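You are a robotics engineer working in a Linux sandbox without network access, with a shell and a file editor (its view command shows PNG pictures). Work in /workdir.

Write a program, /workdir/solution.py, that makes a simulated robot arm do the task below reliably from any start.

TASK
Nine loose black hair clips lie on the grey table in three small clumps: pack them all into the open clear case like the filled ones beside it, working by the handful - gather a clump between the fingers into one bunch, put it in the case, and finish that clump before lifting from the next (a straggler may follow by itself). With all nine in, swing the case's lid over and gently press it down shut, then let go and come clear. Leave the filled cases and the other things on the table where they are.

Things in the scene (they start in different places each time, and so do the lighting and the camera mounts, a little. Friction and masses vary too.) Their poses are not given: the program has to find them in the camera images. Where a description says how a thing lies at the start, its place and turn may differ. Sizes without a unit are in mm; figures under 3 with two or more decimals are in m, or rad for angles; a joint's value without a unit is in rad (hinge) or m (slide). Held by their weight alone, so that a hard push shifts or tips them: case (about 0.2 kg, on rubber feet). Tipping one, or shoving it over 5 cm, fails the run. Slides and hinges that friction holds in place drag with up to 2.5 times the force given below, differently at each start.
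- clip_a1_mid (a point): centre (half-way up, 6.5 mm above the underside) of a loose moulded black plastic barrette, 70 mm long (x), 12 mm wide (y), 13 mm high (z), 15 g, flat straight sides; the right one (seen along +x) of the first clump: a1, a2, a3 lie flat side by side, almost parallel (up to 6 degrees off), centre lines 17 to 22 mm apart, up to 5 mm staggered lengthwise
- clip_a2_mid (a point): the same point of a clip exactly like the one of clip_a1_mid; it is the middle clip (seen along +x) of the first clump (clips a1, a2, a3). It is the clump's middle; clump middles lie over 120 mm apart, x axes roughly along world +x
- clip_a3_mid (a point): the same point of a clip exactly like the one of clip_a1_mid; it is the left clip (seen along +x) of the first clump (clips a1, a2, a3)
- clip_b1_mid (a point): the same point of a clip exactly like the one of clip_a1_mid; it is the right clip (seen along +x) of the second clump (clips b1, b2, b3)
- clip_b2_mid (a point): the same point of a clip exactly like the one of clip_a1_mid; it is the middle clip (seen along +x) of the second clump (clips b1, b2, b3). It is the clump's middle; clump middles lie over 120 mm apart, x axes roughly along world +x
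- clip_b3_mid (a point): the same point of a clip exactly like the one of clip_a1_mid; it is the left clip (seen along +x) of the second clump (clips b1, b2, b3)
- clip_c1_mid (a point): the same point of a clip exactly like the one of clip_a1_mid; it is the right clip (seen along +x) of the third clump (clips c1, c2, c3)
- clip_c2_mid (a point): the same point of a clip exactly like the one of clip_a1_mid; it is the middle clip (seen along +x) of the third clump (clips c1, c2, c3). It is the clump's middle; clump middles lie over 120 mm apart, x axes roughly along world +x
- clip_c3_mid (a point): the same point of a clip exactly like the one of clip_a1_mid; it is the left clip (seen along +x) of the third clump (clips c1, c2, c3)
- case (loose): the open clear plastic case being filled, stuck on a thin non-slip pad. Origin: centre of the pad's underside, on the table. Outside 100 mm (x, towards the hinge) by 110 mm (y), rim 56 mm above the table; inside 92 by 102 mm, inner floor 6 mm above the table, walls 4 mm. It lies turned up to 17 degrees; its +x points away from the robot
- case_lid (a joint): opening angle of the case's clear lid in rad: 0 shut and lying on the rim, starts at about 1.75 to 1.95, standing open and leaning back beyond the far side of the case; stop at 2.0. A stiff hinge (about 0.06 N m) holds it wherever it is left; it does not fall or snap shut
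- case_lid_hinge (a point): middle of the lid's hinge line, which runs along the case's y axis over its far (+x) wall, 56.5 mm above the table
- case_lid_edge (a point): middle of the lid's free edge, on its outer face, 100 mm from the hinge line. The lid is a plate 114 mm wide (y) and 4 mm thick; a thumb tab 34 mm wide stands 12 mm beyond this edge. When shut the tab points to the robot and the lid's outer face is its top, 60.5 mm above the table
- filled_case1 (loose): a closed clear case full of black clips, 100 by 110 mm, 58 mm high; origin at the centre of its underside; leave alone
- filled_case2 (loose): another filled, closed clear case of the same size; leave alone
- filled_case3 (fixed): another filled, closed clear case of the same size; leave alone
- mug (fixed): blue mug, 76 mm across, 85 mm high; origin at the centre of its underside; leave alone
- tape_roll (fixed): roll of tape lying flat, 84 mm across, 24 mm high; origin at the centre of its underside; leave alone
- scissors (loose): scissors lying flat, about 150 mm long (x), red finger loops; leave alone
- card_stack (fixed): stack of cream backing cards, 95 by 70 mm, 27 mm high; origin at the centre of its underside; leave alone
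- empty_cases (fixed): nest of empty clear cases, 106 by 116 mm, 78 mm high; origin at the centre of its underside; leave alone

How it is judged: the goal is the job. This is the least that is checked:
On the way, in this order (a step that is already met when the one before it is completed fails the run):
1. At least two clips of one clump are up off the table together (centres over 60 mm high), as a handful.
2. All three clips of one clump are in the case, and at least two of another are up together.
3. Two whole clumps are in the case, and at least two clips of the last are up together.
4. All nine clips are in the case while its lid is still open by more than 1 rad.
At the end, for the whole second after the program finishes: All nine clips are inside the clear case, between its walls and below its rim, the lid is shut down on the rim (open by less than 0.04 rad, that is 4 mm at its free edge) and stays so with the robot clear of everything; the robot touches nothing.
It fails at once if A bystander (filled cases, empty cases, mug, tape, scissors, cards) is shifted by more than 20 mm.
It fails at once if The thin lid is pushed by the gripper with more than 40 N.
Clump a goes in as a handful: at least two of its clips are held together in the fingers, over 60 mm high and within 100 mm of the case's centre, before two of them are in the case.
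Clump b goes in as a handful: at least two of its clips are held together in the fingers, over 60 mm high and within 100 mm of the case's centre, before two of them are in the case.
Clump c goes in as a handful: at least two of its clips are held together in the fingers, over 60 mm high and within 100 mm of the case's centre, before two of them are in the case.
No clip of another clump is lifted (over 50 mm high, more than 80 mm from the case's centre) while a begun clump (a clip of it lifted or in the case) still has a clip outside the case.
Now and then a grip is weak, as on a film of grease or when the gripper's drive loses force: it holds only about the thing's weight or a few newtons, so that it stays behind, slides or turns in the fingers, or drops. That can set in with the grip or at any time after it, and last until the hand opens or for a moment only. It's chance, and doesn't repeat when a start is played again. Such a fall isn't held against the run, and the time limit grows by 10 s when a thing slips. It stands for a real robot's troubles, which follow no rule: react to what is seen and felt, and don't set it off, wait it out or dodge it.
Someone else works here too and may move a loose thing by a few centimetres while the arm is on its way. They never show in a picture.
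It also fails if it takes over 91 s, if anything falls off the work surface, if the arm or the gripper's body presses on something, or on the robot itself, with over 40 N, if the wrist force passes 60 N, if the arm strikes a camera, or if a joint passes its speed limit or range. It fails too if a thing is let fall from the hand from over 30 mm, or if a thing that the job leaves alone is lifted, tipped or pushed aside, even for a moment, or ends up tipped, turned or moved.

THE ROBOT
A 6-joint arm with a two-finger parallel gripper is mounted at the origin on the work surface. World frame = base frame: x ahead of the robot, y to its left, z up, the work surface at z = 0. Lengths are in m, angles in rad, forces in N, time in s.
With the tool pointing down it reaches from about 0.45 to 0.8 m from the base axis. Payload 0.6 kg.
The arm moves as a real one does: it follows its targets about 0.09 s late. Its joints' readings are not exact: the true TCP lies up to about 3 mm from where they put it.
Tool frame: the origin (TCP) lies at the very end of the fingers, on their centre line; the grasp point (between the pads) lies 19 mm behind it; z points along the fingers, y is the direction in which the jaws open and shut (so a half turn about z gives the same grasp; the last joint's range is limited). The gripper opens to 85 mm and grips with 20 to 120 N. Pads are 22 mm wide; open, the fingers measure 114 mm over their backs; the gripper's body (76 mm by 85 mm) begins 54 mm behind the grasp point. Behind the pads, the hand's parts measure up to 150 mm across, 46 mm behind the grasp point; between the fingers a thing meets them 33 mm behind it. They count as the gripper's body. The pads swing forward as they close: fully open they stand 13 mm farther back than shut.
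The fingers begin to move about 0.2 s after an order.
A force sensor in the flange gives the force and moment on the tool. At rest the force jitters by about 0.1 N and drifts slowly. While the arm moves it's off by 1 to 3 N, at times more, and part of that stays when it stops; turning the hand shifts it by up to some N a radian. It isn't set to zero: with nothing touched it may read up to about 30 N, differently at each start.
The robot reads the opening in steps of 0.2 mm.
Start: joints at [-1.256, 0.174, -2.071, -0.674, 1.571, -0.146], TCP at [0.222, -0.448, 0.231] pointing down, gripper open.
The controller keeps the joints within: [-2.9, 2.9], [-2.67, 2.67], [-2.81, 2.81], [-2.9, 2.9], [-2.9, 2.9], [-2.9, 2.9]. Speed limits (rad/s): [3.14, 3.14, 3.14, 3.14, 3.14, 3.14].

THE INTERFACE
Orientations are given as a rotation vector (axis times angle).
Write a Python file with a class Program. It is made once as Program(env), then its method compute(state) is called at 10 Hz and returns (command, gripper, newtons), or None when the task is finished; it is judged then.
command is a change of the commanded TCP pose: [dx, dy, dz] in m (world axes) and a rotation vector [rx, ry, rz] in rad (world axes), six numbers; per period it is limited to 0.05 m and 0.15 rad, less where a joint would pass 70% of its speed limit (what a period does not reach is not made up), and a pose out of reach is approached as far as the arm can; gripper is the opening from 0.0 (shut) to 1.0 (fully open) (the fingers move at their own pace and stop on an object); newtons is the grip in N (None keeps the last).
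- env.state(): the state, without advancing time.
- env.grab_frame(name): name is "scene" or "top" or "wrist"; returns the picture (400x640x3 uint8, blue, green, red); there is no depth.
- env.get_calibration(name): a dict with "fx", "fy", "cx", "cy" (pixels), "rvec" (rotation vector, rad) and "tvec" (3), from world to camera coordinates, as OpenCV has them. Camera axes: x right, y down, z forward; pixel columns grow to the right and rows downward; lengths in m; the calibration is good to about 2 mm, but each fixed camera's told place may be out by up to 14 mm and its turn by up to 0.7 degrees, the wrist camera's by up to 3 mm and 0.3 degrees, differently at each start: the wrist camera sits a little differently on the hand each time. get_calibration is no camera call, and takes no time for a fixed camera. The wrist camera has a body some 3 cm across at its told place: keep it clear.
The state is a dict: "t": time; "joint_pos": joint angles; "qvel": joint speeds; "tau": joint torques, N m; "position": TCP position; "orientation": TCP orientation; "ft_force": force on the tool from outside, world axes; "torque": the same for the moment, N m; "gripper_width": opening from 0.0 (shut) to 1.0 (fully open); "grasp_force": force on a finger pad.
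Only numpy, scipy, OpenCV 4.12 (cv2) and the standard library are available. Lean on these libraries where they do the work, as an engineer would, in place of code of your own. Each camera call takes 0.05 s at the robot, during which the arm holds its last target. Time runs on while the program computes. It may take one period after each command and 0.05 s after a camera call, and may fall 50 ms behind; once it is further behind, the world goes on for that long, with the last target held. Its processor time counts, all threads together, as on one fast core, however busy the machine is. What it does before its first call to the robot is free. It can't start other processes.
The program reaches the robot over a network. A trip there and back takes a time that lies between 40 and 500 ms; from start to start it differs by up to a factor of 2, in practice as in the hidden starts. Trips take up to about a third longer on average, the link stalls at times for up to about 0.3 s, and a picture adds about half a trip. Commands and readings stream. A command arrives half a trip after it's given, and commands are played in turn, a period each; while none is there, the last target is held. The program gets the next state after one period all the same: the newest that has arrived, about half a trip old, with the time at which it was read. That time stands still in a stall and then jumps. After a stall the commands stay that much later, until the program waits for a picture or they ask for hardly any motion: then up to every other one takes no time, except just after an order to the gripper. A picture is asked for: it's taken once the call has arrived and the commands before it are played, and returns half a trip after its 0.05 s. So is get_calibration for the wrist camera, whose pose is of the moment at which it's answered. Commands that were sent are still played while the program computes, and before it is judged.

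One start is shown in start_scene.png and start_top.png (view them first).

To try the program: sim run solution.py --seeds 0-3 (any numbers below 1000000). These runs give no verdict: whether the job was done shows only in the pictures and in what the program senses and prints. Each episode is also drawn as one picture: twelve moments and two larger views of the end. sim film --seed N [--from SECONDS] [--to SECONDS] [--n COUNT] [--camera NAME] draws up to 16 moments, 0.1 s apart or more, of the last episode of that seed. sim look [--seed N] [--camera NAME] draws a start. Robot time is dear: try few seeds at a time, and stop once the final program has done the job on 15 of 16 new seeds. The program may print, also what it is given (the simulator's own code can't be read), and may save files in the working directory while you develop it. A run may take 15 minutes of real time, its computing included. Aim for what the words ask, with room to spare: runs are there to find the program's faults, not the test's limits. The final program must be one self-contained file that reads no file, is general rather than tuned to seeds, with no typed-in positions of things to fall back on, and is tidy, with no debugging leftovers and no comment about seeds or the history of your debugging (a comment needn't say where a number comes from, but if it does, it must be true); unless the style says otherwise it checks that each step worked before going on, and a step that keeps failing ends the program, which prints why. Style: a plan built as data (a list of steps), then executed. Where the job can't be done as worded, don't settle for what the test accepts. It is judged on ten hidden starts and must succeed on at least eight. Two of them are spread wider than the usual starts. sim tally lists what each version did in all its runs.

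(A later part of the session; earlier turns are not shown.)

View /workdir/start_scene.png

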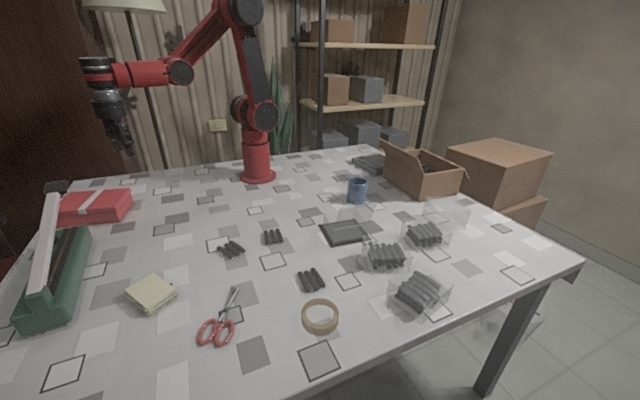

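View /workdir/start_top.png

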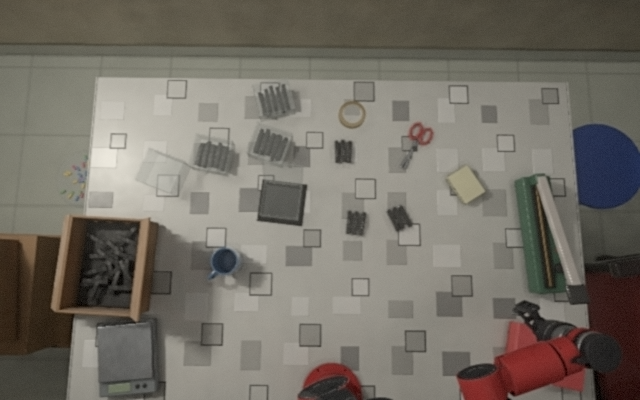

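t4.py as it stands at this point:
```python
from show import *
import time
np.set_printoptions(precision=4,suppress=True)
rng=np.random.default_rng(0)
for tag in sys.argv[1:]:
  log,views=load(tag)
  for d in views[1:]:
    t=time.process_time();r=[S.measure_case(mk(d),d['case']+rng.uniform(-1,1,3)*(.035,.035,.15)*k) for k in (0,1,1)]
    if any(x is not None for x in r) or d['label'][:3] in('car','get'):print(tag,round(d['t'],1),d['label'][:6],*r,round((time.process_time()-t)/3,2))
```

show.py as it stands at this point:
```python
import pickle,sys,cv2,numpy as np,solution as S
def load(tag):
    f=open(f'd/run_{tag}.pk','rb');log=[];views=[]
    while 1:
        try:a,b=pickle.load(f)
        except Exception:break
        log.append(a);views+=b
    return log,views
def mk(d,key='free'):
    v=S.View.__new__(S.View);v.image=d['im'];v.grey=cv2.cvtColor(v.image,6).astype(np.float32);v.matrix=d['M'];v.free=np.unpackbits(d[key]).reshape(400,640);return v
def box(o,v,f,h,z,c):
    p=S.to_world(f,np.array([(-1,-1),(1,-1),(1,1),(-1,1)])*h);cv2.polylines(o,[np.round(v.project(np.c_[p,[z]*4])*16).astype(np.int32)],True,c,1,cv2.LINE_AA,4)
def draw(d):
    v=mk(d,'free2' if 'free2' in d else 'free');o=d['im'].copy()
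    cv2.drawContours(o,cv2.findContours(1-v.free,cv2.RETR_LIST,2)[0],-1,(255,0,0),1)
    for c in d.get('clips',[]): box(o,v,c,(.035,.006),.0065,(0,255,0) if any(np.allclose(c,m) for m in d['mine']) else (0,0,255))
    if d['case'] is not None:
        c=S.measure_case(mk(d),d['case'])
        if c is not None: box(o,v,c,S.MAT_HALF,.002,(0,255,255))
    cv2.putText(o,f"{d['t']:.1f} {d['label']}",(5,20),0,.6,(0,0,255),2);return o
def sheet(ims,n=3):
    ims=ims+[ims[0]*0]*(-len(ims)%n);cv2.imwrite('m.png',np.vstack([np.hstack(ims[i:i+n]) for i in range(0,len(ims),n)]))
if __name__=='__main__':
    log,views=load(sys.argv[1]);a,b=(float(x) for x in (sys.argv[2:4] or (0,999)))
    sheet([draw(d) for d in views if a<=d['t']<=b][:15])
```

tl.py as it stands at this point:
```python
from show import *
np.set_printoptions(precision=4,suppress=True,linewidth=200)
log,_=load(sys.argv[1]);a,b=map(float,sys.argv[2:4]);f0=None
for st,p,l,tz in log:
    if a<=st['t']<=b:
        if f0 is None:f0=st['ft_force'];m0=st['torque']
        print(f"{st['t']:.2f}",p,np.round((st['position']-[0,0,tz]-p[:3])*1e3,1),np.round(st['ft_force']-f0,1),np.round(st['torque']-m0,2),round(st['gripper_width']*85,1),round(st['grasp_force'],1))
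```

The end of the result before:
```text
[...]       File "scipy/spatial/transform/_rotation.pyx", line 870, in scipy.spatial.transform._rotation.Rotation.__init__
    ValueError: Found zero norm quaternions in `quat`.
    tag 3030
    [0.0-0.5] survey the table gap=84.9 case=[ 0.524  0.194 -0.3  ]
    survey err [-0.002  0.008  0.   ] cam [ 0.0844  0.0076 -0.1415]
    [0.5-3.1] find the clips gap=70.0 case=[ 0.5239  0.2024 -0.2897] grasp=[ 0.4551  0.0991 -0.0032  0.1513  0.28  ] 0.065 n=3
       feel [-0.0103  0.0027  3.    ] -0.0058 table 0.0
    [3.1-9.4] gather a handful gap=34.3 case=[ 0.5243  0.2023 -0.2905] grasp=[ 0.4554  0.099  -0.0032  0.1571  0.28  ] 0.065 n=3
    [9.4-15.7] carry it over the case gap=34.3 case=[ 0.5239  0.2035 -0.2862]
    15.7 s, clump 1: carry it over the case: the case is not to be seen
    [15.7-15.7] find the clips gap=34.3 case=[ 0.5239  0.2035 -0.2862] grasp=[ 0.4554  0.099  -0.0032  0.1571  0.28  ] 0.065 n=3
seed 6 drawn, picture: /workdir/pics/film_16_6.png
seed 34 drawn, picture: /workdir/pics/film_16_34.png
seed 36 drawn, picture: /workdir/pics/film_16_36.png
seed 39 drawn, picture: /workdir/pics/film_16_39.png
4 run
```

```bash
cd /workdir; wc -l solution.py; grep -n "^def \|^class " solution.py; python3 t4.py 3098 1919 3030 4287; python3 - <<'E'
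from show import *
sheet([draw(d) for t in (3098,1919,3030) for d in load(t)[1][3:6]])
E
```

View /workdir/m.png

```text
1025 solution.py
50:class StepFailed(Exception):
56:def rot2(yaw):
60:def to_world(frame, xy):
64:def to_local(frame, xy):
68:def wrap_axis(angle):
73:def attitude(pose):
80:def solve_arm(poses):
96:def limit_tilt(poses):
107:def subdivide(points, pieces):
114:def setback(gap):
119:def tip_height(gap, tilt):
124:def finger_outline(gap):
133:def hand_outline(gap):
144:def standing_box(flat, half_x, half_y, height):
150:def open_lid_box(case):
160:def clearance(points, boxes):
170:def placed(tool_points, poses):
178:class View:
213:def camera_pose(calibration):
219:def kernel_grid(radius, step, yaw):
226:def mean_over(image, region):
230:def peaks(scores, yaws, count, spacing, frame, half, step):
242:def survey_case(view):
257:def survey_clumps(view, case):
272:def survey_filled_cases(view):
289:def survey_scissors(view):
300:def measure_survey_error(top, wrist, centre):
310:def measure_case(view, guess):
369:def measure_clips(view, centre, reach):
394:def split_blob(detail, blob):
453:def measure_jaw_offset(view, tool_axes, tcp, gap):
470:class Robot:
619:class Clump:
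626:class Program:
3098 10.7 carry  [0.4968 0.1141 0.2314] [0.4967 0.1141 0.2343] [0.4968 0.1141 0.2336] 0.07
3098 12.0 carry  None None None 0.08
3098 13.0 carry  None None None 0.09
3098 14.0 carry  None None None 0.08
1919 10.3 carry  [ 0.4125  0.1811 -0.1809] [ 0.4124  0.1811 -0.1811] [ 0.4125  0.1811 -0.1802] 0.08
1919 11.6 carry  None None None 0.09
1919 12.6 carry  None None None 0.08
1919 13.6 carry  None None None 0.08
3030 3.1 find t [ 0.5239  0.2024 -0.2897] [ 0.5238  0.2024 -0.2904] [ 0.5238  0.2024 -0.2893] 0.08
3030 4.9 gather [ 0.5243  0.2023 -0.2905] [ 0.5243  0.2023 -0.2884] [ 0.5243  0.2023 -0.2894] 0.08
3030 11.2 carry  [ 0.5239  0.2035 -0.2862] [ 0.5239  0.2035 -0.2862] [ 0.5238  0.2035 -0.2849] 0.07
3030 12.6 carry  None None None 0.07
3030 13.6 carry  None None None 0.08
3030 14.6 carry  None None None 0.08
4287 3.5 find t [0.4963 0.2148 0.0976] [0.4963 0.2148 0.0953] [0.4964 0.2148 0.0965] 0.08
4287 11.4 carry  [0.4946 0.2154 0.1033] [0.4944 0.2154 0.1029] [0.4946 0.2154 0.1019] 0.07
4287 12.8 carry  [0.4972 0.2169 0.0975] None None 0.07
4287 28.9 carry  [0.4945 0.2152 0.0998] [0.4948 0.2153 0.1006] [0.4947 0.2153 0.0993] 0.07
4287 30.3 carry  None None None 0.08
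4287 31.3 carry  None None None 0.08
4287 32.2 carry  None None None 0.07
```

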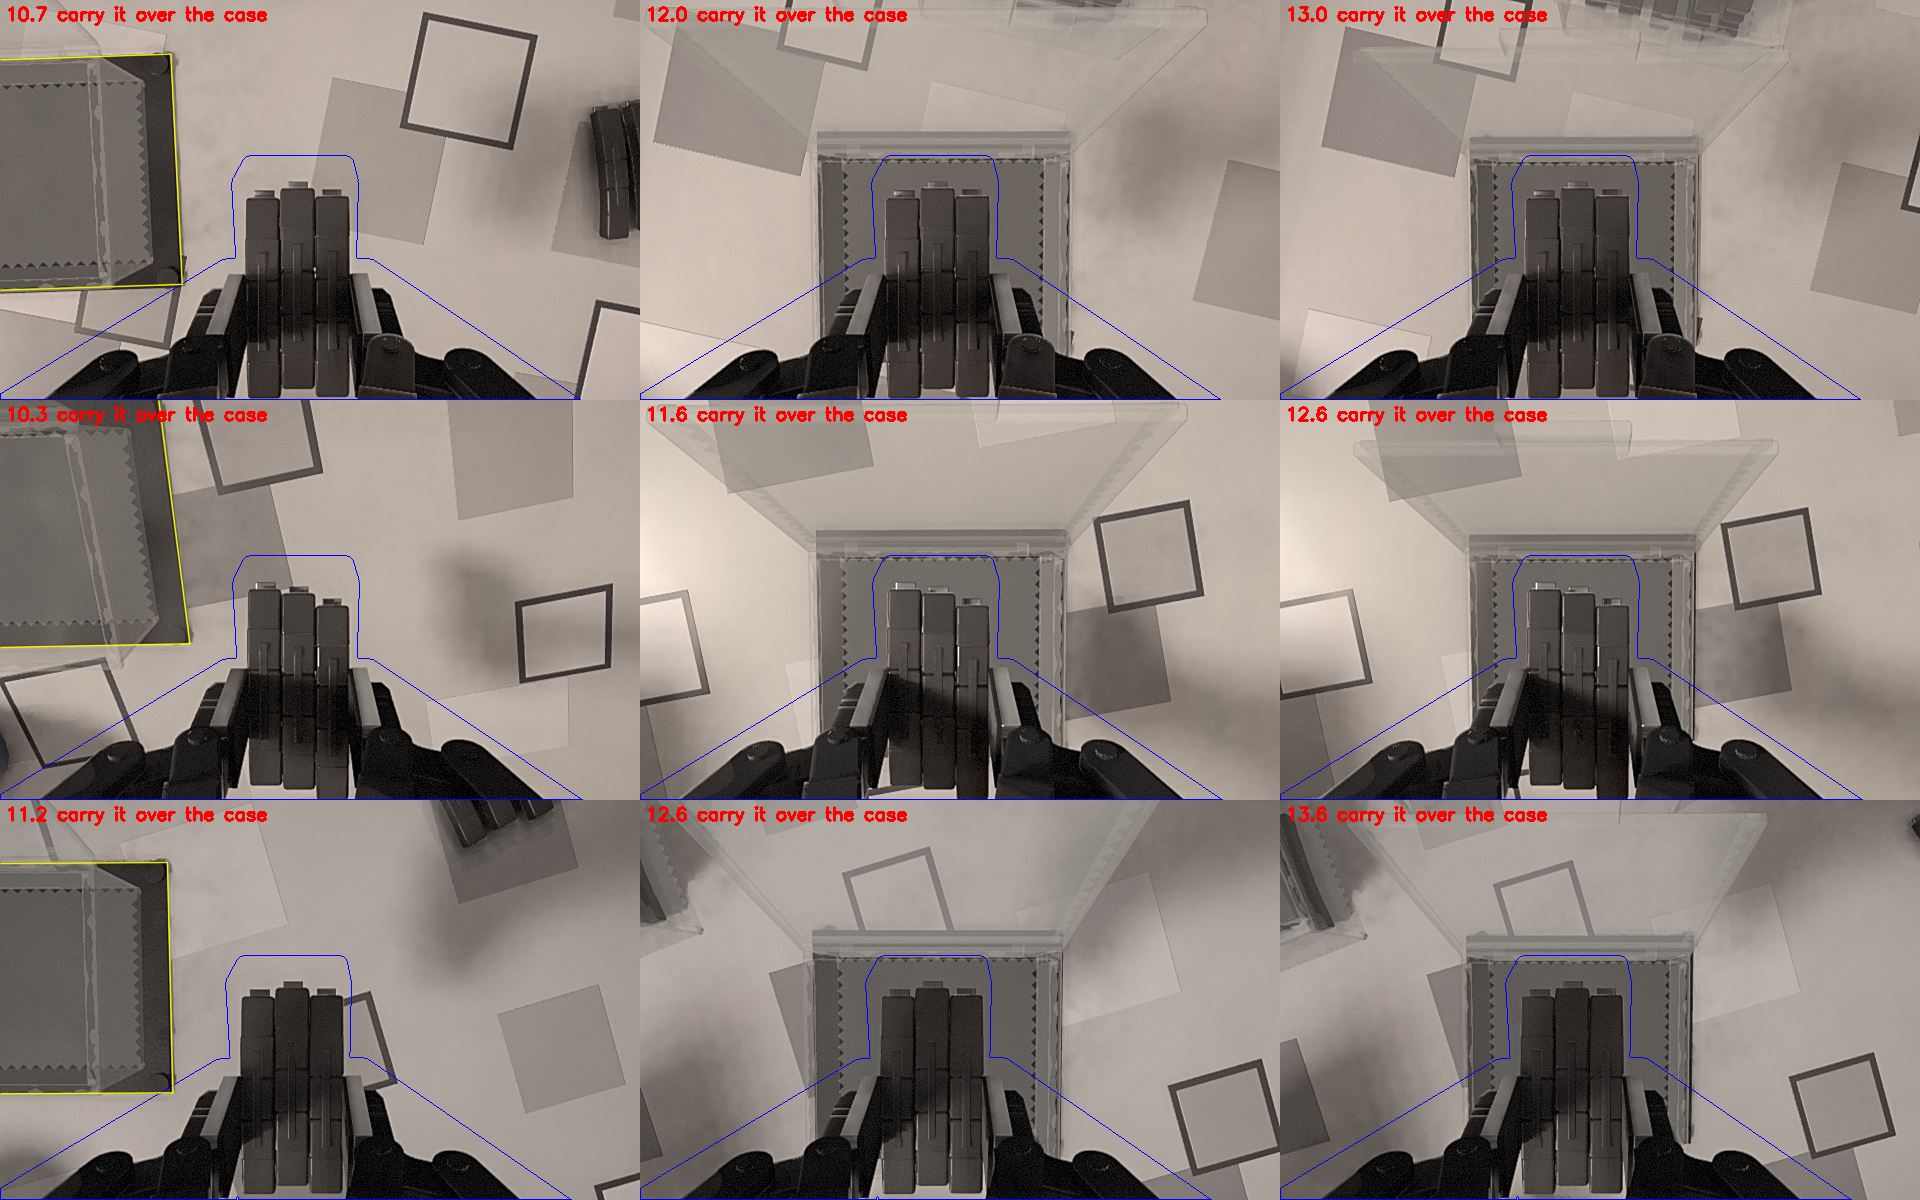

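```bash
cd /workdir; python3 tl.py 4287 12.8 18.7 | cut -c1-90; python3 tl.py 4287 21 26.5 | cut -c1-110
```

```text
12.93 [0.4865 0.215  0.0833 0.1014 0.28  ] [-1.1 -0.8  6.8] [0. 0. 0.] [0. 0. 0.] 34.3 45.
13.03 [0.4874 0.2155 0.0767 0.0994 0.28  ] [-1.9 -1.3 13.6] [-0.3 -0.1  0.3] [0.   0.02 0.
13.13 [0.488  0.2159 0.0722 0.0982 0.28  ] [-1.8 -1.5 17.1] [-0.3 -0.1  0.6] [-0.01  0.01 
13.23 [0.4883 0.216  0.07   0.0975 0.28  ] [-1.5 -1.6 15.2] [-0.2 -0.6  0.5] [-0.01  0.02 
13.33 [0.4883 0.216  0.07   0.0975 0.28  ] [-0.9 -1.2  8.7] [ 0.7 -0.2 -0.4] [-0.    0.01 
13.42 [0.4883 0.216  0.07   0.0975 0.28  ] [-0.8 -0.9  3.7] [ 0.8 -0.5 -0.1] [ 0.01  0.02 
13.53 [0.4883 0.216  0.07   0.0975 0.28  ] [-0.3 -0.4  0.5] [ 0.7 -0.4 -0.2] [0.01 0.01 0.
13.53 [0.4883 0.216  0.07   0.0975 0.28  ] [-0.3 -0.4  0.5] [ 0.7 -0.4 -0.2] [0.01 0.01 0.
13.53 [0.4883 0.216  0.07   0.0975 0.28  ] [-0.3 -0.4  0.5] [ 0.7 -0.4 -0.2] [0.01 0.01 0.
13.82 [0.4883 0.216  0.067  0.0975 0.28  ] [-0.  -0.1  3.3] [-0.4 -0.3 -0.1] [ 0.01  0.01 
13.93 [0.4883 0.216  0.0642 0.0975 0.28  ] [-0.1 -0.1  6. ] [-0.1 -0.4  0.1] [ 0.01  0.01 
14.03 [0.4883 0.216  0.0642 0.0975 0.28  ] [-0.1 -0.1  6. ] [-0.  -0.3  0. ] [ 0.02  0.02 
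14.13 [0.4883 0.216  0.0638 0.0975 0.28  ] [0.4 0.1 6. ] [0.3 0.  0.2] [ 0.02 -0.01  0.  ]
14.23 [0.4883 0.216  0.0608 0.0975 0.28  ] [-0.1 -0.   5.5] [ 0.6 -0.7 -0.8] [ 0.    0.03 
14.33 [0.4883 0.216  0.0581 0.0975 0.28  ] [-0.5 -0.2  6. ] [ 0.1 -0.6 -0.4] [ 0.    0.04 
14.43 [0.4883 0.216  0.0581 0.0975 0.28  ] [-0.1 -0.   6.3] [ 0.6 -0.4  0.1] [ 0.01  0.01 
14.53 [0.4883 0.216  0.0573 0.0975 0.28  ] [0.3 0.1 6. ] [ 0.5 -0.4  0.4] [ 0.02 -0.01 -0.
14.63 [0.4883 0.216  0.0543 0.0975 0.28  ] [-0.1 -0.   5.6] [ 0.6 -0.5  0. ] [ 0.01  0.02 
14.73 [0.4883 0.216  0.0519 0.0975 0.28  ] [-0.5 -0.2  6. ] [ 0.6 -0.4 -0.1] [ 0.    0.04 
14.83 [0.4883 0.216  0.0519 0.0975 0.28  ] [ 0.  -0.   6.3] [ 0.5 -0.8  0.2] [ 0.01  0.01 
14.93 [0.4883 0.216  0.0508 0.0975 0.28  ] [0.2 0.1 6. ] [ 0.6 -0.4  0.2] [0.01 0.01 0.  ]
15.03 [0.4883 0.216  0.0478 0.0975 0.28  ] [-0.2 -0.1  5.7] [ 0.7 -0.4 -0.4] [0.01 0.03 0.
15.12 [0.4883 0.216  0.0457 0.0975 0.28  ] [-0.4 -0.2  6. ] [ 0.3 -0.2 -0.4] [-0.    0.03 
15.23 [0.4883 0.216  0.0457 0.0975 0.28  ] [0.1 0.  6.2] [ 0.6  0.  -0. ] [ 0.    0.01 -0.
15.33 [0.4883 0.216  0.0441 0.0975 0.28  ] [0.2 0.1 6. ] [ 0.4 -0.1  0.5] [0.02 0.01 0.01]
15.38 [0.4883 0.216  0.0427 0.0975 0.28  ] [ 0. -0.  6.] [-0.3 -0.   0.1] [0.01 0.01 0.01]
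15.53 [0.4883 0.216  0.0397 0.0975 0.28  ] [-0.4 -0.2  5.8] [ 0.4 -0.3 -0.2] [ 0.    0.02 
15.62 [0.4883 0.216  0.0396 0.0975 0.28  ] [0.1 0.  6. ] [0.1 0.4 0.9] [ 0.01 -0.01  0.  ]
15.73 [0.4883 0.216  0.0379 0.0975 0.28  ] [-0.1 -0.   6. ] [0.1 0.3 0. ] [0.01 0.02 0.  ]
15.83 [0.4883 0.216  0.036  0.0975 0.28  ] [0.1 0.  6. ] [ 0.2 -0.1  0.1] [ 0.   -0.01  0.
15.93 [0.4883 0.216  0.0335 0.0975 0.28  ] [-0.5 -0.2  6. ] [-0.5  0.4 -0.5] [0.   0.04 0.
16.02 [0.4883 0.216  0.0335 0.0975 0.28  ] [0.1 0.  6. ] [0.3 0.3 0.8] [ 0.01 -0.01  0.01]
16.13 [0.4883 0.216  0.0314 0.0975 0.28  ] [-0.1 -0.   6. ] [-0.1 -0.6  0.2] [0.01 0.01 0.
16.23 [0.4883 0.216  0.0292 0.0975 0.28  ] [-0. -0.  6.] [ 0.1 -0.4  0.4] [0.   0.01 0.  ]
16.33 [0.4883 0.216  0.0274 0.0975 0.28  ] [-0.4 -0.2  6. ] [-0.2 -0.1 -0.1] [ 0.    0.03 
16.43 [0.4883 0.216  0.0271 0.0975 0.28  ] [0.2 0.  6. ] [0.  0.1 0.2] [ 0.01 -0.01  0.  ]
16.53 [0.4883 0.216  0.0248 0.0975 0.28  ] [-0.1 -0.   6. ] [ 0.6  0.1 -0.2] [ 0.    0.02 
16.63 [0.4883 0.216  0.0226 0.0975 0.28  ] [-0.1 -0.1  6. ] [-0.1  0.1 -0.3] [0.01 0.02 0.
16.73 [0.4883 0.216  0.0213 0.0975 0.28  ] [-0.3 -0.2  6. ] [ 0.5 -0.3 -0.4] [-0.01  0.02 
16.82 [0.4883 0.216  0.0213 0.0975 0.28  ] [0.2 0.  5.8] [0.4 0.1 0.2] [ 0.02  0.   -0.01]
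16.93 [0.4883 0.216  0.0213 0.0975 0.28  ] [-0.1 -0.1  2.9] [ 0.3  0.5 -0.1] [0.01 0.02 0.
17.02 [0.4883 0.216  0.0203 0.0975 0.28  ] [-0.2 -0.1  2. ] [ 0.5 -0.   0.2] [-0.    0.03 
17.12 [0.4883 0.216  0.02   0.0975 0.28  ] [-0.3 -0.1  1.3] [-0.   0.1 -0.5] [0.01 0.03 0.
17.23 [0.4883 0.216  0.02   0.0975 0.28  ] [-0.1 -0.1  1.5] [ 0.2 -0.1  0. ] [ 0.    0.02 
17.32 [0.4883 0.216  0.02   0.0975 0.28  ] [ 0.1 -0.   1.4] [0.2 0.6 0.2] [ 0.01 -0.    0.
17.43 [0.4883 0.216  0.02   0.0975 0.28  ] [-0.2 -0.1  0.4] [-0.1  0.2 -0.7] [-0.    0.04 
17.53 [0.4883 0.216  0.02   0.0975 0.28  ] [-0.1 -0.1  0.3] [-0.  -0.  -0.5] [-0.01  0.02 
17.63 [0.4883 0.216  0.02   0.0975 0.28  ] [-0.1 -0.1  0.3] [ 0.1 -0.2 -0.2] [-0.    0.02 
17.73 [0.4883 0.216  0.02   0.0975 0.28  ] [-0.1 -0.1  0.3] [ 0.3  0.3 -0.5] [-0.    0.02 
17.76 [0.4883 0.216  0.02   0.0975 0.28  ] [-0.1 -0.1  0.3] [ 0.4  0.2 -0.5] [-0.    0.02 
17.76 [0.4883 0.216  0.02   0.0975 0.28  ] [-0.1 -0.1  0.3] [ 0.4  0.2 -0.5] [-0.    0.02 
18.03 [0.4883 0.216  0.02   0.0975 0.28  ] [ 0.  -0.   0.5] [0.2 0.4 0.1] [ 0.01 -0.01  0.
18.13 [0.4883 0.216  0.0258 0.0975 0.28  ] [ 0.  -0.  -5.3] [ 0.5  0.2 -0.2] [ 0.02 -0.01 
18.23 [0.4883 0.216  0.0375 0.0975 0.28  ] [ -0.  -0. -17.] [ 0.3  0.6 -0.1] [ 0.02 -0.01 
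18.32 [0.4883 0.216  0.055  0.0975 0.28  ] [ -0.   -0.  -34.5] [ 0.3 -0.  -0.1] [ 0.02 -0.
18.43 [0.4883 0.216  0.0725 0.0975 0.28  ] [ -0.1  -0.1 -51.9] [ 0.3  0.2 -0.8] [ 0.02 -0.
18.53 [0.4883 0.216  0.0842 0.0975 0.28  ] [ -0.4  -0.2 -58.1] [-0.1 -0.2 -1.1] [ 0.01 -0.
18.63 [0.4883 0.216  0.09   0.0975 0.28  ] [ -0.3  -0.2 -52.1] [ 0.4 -0.3  0.1] [ 0.01 -0.
21.22 [ 0.4939 -0.171   0.1134  0.0272  0.28  ] [-2.1 -1.9 16.8] [0. 0. 0.] [0. 0. 0.] 70.0 0.0
21.32 [ 0.4959 -0.1689  0.0969 -0.0432  0.28  ] [-2.9 -4.  33.2] [ 0.2 -0.9  0.9] [-0.01 -0.04 -0.  ] 70.0 0.0
21.42 [ 0.4976 -0.1672  0.0803 -0.1046  0.28  ] [-3.1 -5.6 43.5] [-0.3 -0.7  0.7] [-0.01 -0.02 -0.01] 69.6 0.0
21.51 [ 0.4986 -0.1661  0.0636 -0.1426  0.28  ] [-2.8 -5.4 48.9] [-0.  -0.3  1.9] [ 0.01 -0.03 -0.03] 65.5 0.0
21.61 [ 0.499  -0.1656  0.0468 -0.1572  0.28  ] [-2.2 -3.2 48.1] [ 0.2 -0.5  0.3] [ 0.06  0.03 -0.02] 65.5 0.0
21.72 [ 0.499  -0.1656  0.0356 -0.1572  0.28  ] [-0.4 -1.2 40.9] [0.3 0.4 0. ] [ 0.08  0.02 -0.04] 65.5 0.0
21.82 [ 0.499  -0.1656  0.03   -0.1572  0.28  ] [ 0.6 -0.2 29.7] [-0.1 -0.2  0.4] [ 0.09  0.02 -0.05] 65.5 0.0
21.91 [ 0.499  -0.1656  0.03   -0.1572  0.28  ] [ 0.3  0.3 14.9] [ 0.1 -0.  -0.5] [ 0.1   0.05 -0.05] 65.5 0.0
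22.02 [ 0.499  -0.1656  0.03   -0.1572  0.28  ] [0.1 0.3 3.8] [-0.2  0.2 -0.6] [ 0.09  0.06 -0.05] 65.5 0.0
22.10 [ 0.499  -0.1656  0.03   -0.1572  0.28  ] [0.1 0.3 0.1] [ 0.3  0.4 -1.1] [ 0.08  0.05 -0.05] 65.5 0.0
22.11 [ 0.499  -0.1656  0.03   -0.1572  0.28  ] [ 0.1  0.3 -0.1] [ 0.1  0.3 -0.6] [ 0.09  0.06 -0.05] 65.5 0.0
22.31 [ 0.5004 -0.1659  0.0283 -0.1584  0.28  ] [-0.9  0.3  2.3] [0.1 0.3 0.5] [ 0.09  0.03 -0.06] 65.5 0.0
22.80 [ 0.5032 -0.1664  0.0249 -0.161   0.28  ] [-4.2  0.8  5.5] [ 0.3 -0.   0.4] [ 0.08  0.02 -0.05] 65.5 0.0
22.89 [ 0.5074 -0.1673  0.0197 -0.1649  0.28  ] [-8.1  1.5 10.6] [-0.3  0.3  0.7] [ 0.1   0.03 -0.05] 65.5 0.0
22.99 [ 0.5102 -0.1678  0.0163 -0.1675  0.28  ] [-9.   1.  12.3] [-0.3 -0.9  0.2] [ 0.07  0.03 -0.06] 65.7 0.0
23.09 [ 0.5116 -0.1681  0.0146 -0.1688  0.28  ] [-7.6  0.8 10. ] [-0.6 -0.4  0.1] [ 0.08  0.04 -0.06] 66.2 0.0
23.21 [ 0.5116 -0.1681  0.0146 -0.1688  0.28  ] [-3.6  0.4  4.2] [ 0.3 -0.2 -0.2] [ 0.08  0.03 -0.06] 66.2 0.0
23.29 [ 0.5116 -0.1681  0.0146 -0.1688  0.28  ] [-1.5  0.1  1.5] [ 0.3 -0.1 -0. ] [ 0.09  0.01 -0.06] 66.2 0.0
23.40 [ 0.5116 -0.1681  0.0116 -0.1688  0.28  ] [-0.4 -0.   3.2] [ 0.1  0.2 -0.2] [ 0.08  0.02 -0.04] 66.2 0.0
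23.49 [ 0.5116 -0.1681  0.0089 -0.1688  0.28  ] [-0.2 -0.1  6. ] [-0.4 -0.1  0.2] [ 0.08  0.01 -0.05] 66.2 0.0
23.60 [ 0.5116 -0.1681  0.0083 -0.1688  0.28  ] [ 0.  -0.1  6. ] [-0.3  0.5  0.6] [ 0.08 -0.01 -0.06] 66.2 0.0
23.70 [ 0.5116 -0.1681  0.0053 -0.1688  0.28  ] [-0.3 -0.   5.9] [-0.4  0.4  0.6] [ 0.09  0.01 -0.05] 66.2 0.0
23.80 [ 0.5116 -0.1681  0.0026 -0.1688  0.28  ] [-0.5  0.1  6. ] [-0.   0.1 -0.1] [ 0.09  0.04 -0.04] 66.2 0.0
23.90 [ 0.5116 -0.1681  0.002  -0.1688  0.28  ] [ 0.  -0.1  6. ] [-0.3  0.1  0.8] [ 0.08  0.   -0.05] 66.2 0.0
24.00 [ 0.5116 -0.1681 -0.0009 -0.1688  0.28  ] [-0.1 -0.1  6. ] [-0.5 -0.2 -0.1] [ 0.1   0.01 -0.05] 66.2 0.0
24.10 [ 0.5116 -0.1681 -0.0009 -0.1688  0.28  ] [-0.4  0.   3.4] [-0.   0.1 -0.2] [ 0.09  0.04 -0.05] 66.2 0.0
24.19 [ 0.5116 -0.1681 -0.0009 -0.1688  0.28  ] [ 0.  -0.1  2.9] [-0.2  0.1  0.7] [ 0.09  0.   -0.05] 66.2 0.0
24.30 [ 0.5116 -0.1681 -0.0019 -0.1688  0.28  ] [-0.4  0.   1.1] [-0.4 -0.2 -0.2] [ 0.09  0.05 -0.06] 66.2 0.0
24.40 [ 0.5116 -0.1681 -0.0029 -0.1688  0.28  ] [-0.2 -0.1  2.2] [ 0.2 -0.7  0.2] [ 0.09  0.01 -0.06] 66.2 0.0
24.50 [ 0.5116 -0.1681 -0.0029 -0.1688  0.28  ] [-0.  -0.1  2.2] [ 0.1 -0.6  0.2] [ 0.09  0.02 -0.06] 66.2 0.0
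24.60 [ 0.5116 -0.1681 -0.0038 -0.1688  0.28  ] [-0.  -0.1  2.2] [ 0.2 -0.1  0.2] [ 0.1   0.02 -0.06] 66.2 0.0
24.69 [ 0.5116 -0.1681 -0.0047 -0.1688  0.28  ] [-0.2 -0.1  2.2] [-0.3 -0.3 -0.5] [ 0.09  0.04 -0.06] 66.2 0.0
24.80 [ 0.5116 -0.1681 -0.0049 -0.1688  0.28  ] [-0.  -0.1  2.2] [-0.3 -0.2  0.3] [ 0.09  0.02 -0.05] 66.2 0.0
24.90 [ 0.5116 -0.1681 -0.0056 -0.1688  0.28  ] [ 0.  -0.2  2.2] [-1.6  0.3  2.3] [ 0.19  0.22 -0.04] 66.2 1.2
25.00 [ 0.5116 -0.1681 -0.0035 -0.1688  0.28  ] [ 0.1 -0.2  0. ] [-5.2  1.   7.6] [0.44 0.69 0.  ] 66.2 3.8
25.10 [ 0.5116 -0.1681  0.003  -0.1688  0.28  ] [ 0.1 -0.2 -6.5] [-7.4  2.1 10.2] [0.57 0.93 0.03] 66.2 5.1
25.19 [ 0.5116 -0.1681  0.003  -0.1688  0.28  ] [ 0.1 -0.2 -6.5] [-8.5  2.6 10.9] [0.66 1.11 0.04] 66.2 5.6
25.30 [ 0.5116 -0.1681  0.003  -0.1688  0.28  ] [-0.2 -0.1 -5.9] [ 0.2 -0.4 -1. ] [ 0.08  0.02 -0.06] 66.2 0.0
25.38 [ 0.5116 -0.1681  0.003  -0.1688  0.28  ] [ 0.3 -0.2 -1.1] [-0.2  0.4  0.6] [ 0.09  0.   -0.05] 66.2 0.0
25.49 [ 0.5116 -0.1681  0.003  -0.1688  0.28  ] [ 0.3 -0.3  0.5] [ 0.1 -0.2  0.1] [ 0.08  0.02 -0.04] 66.2 0.0
25.60 [ 0.5116 -0.1681  0.003  -0.1688  0.28  ] [-0.  -0.1  0.2] [ 0.5 -0.1 -0. ] [ 0.08  0.02 -0.05] 54.2 0.0
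25.69 [ 0.5116 -0.1681  0.003  -0.1688  0.28  ] [-0.1 -0.   0.1] [0.8 0.2 0.4] [ 0.09  0.02 -0.04] 40.5 0.0
25.80 [ 0.5116 -0.1681  0.003  -0.1688  0.28  ] [ 0.1 -0.1  0.5] [ 1.2 -0.1  2.3] [ 0.02 -0.19 -0.07] 34.5 44.
25.90 [ 0.5116 -0.1681  0.003  -0.1688  0.28  ] [ 0.1 -0.2  0.5] [0.9 0.1 0.9] [ 0.1  -0.02 -0.05] 34.5 43.8
26.00 [ 0.5116 -0.1681  0.006  -0.1688  0.28  ] [ 0.1 -0.1 -2.5] [ 0.9 -0.2  1.3] [ 0.05 -0.1  -0.05] 34.5 43.
26.10 [ 0.5116 -0.1681  0.012  -0.1688  0.28  ] [ 0.1 -0.1 -8.5] [ 0.9 -0.1  0.9] [ 0.05 -0.1  -0.06] 34.5 43.
26.20 [ 0.5116 -0.1681  0.021  -0.1688  0.28  ] [ -0.4   0.1 -17.5] [ 0.9  0.  -0.3] [ 0.08  0.03 -0.07] 34.5 
26.30 [ 0.5116 -0.1681  0.027  -0.1688  0.28  ] [ -1.    0.4 -20.9] [-0.3 -0.  -1.4] [ 0.1   0.09 -0.06] 34.5 
26.40 [ 0.5116 -0.1681  0.03   -0.1688  0.28  ] [ -0.6   0.2 -17.1] [-0.2 -0.3 -1. ] [ 0.1   0.08 -0.06] 34.5 
26.50 [ 0.5116 -0.1681  0.035  -0.1688  0.28  ] [  0.1  -0.1 -12.8] [ 1.  -0.3  0.6] [ 0.08  0.03 -0.06] 34.5
```

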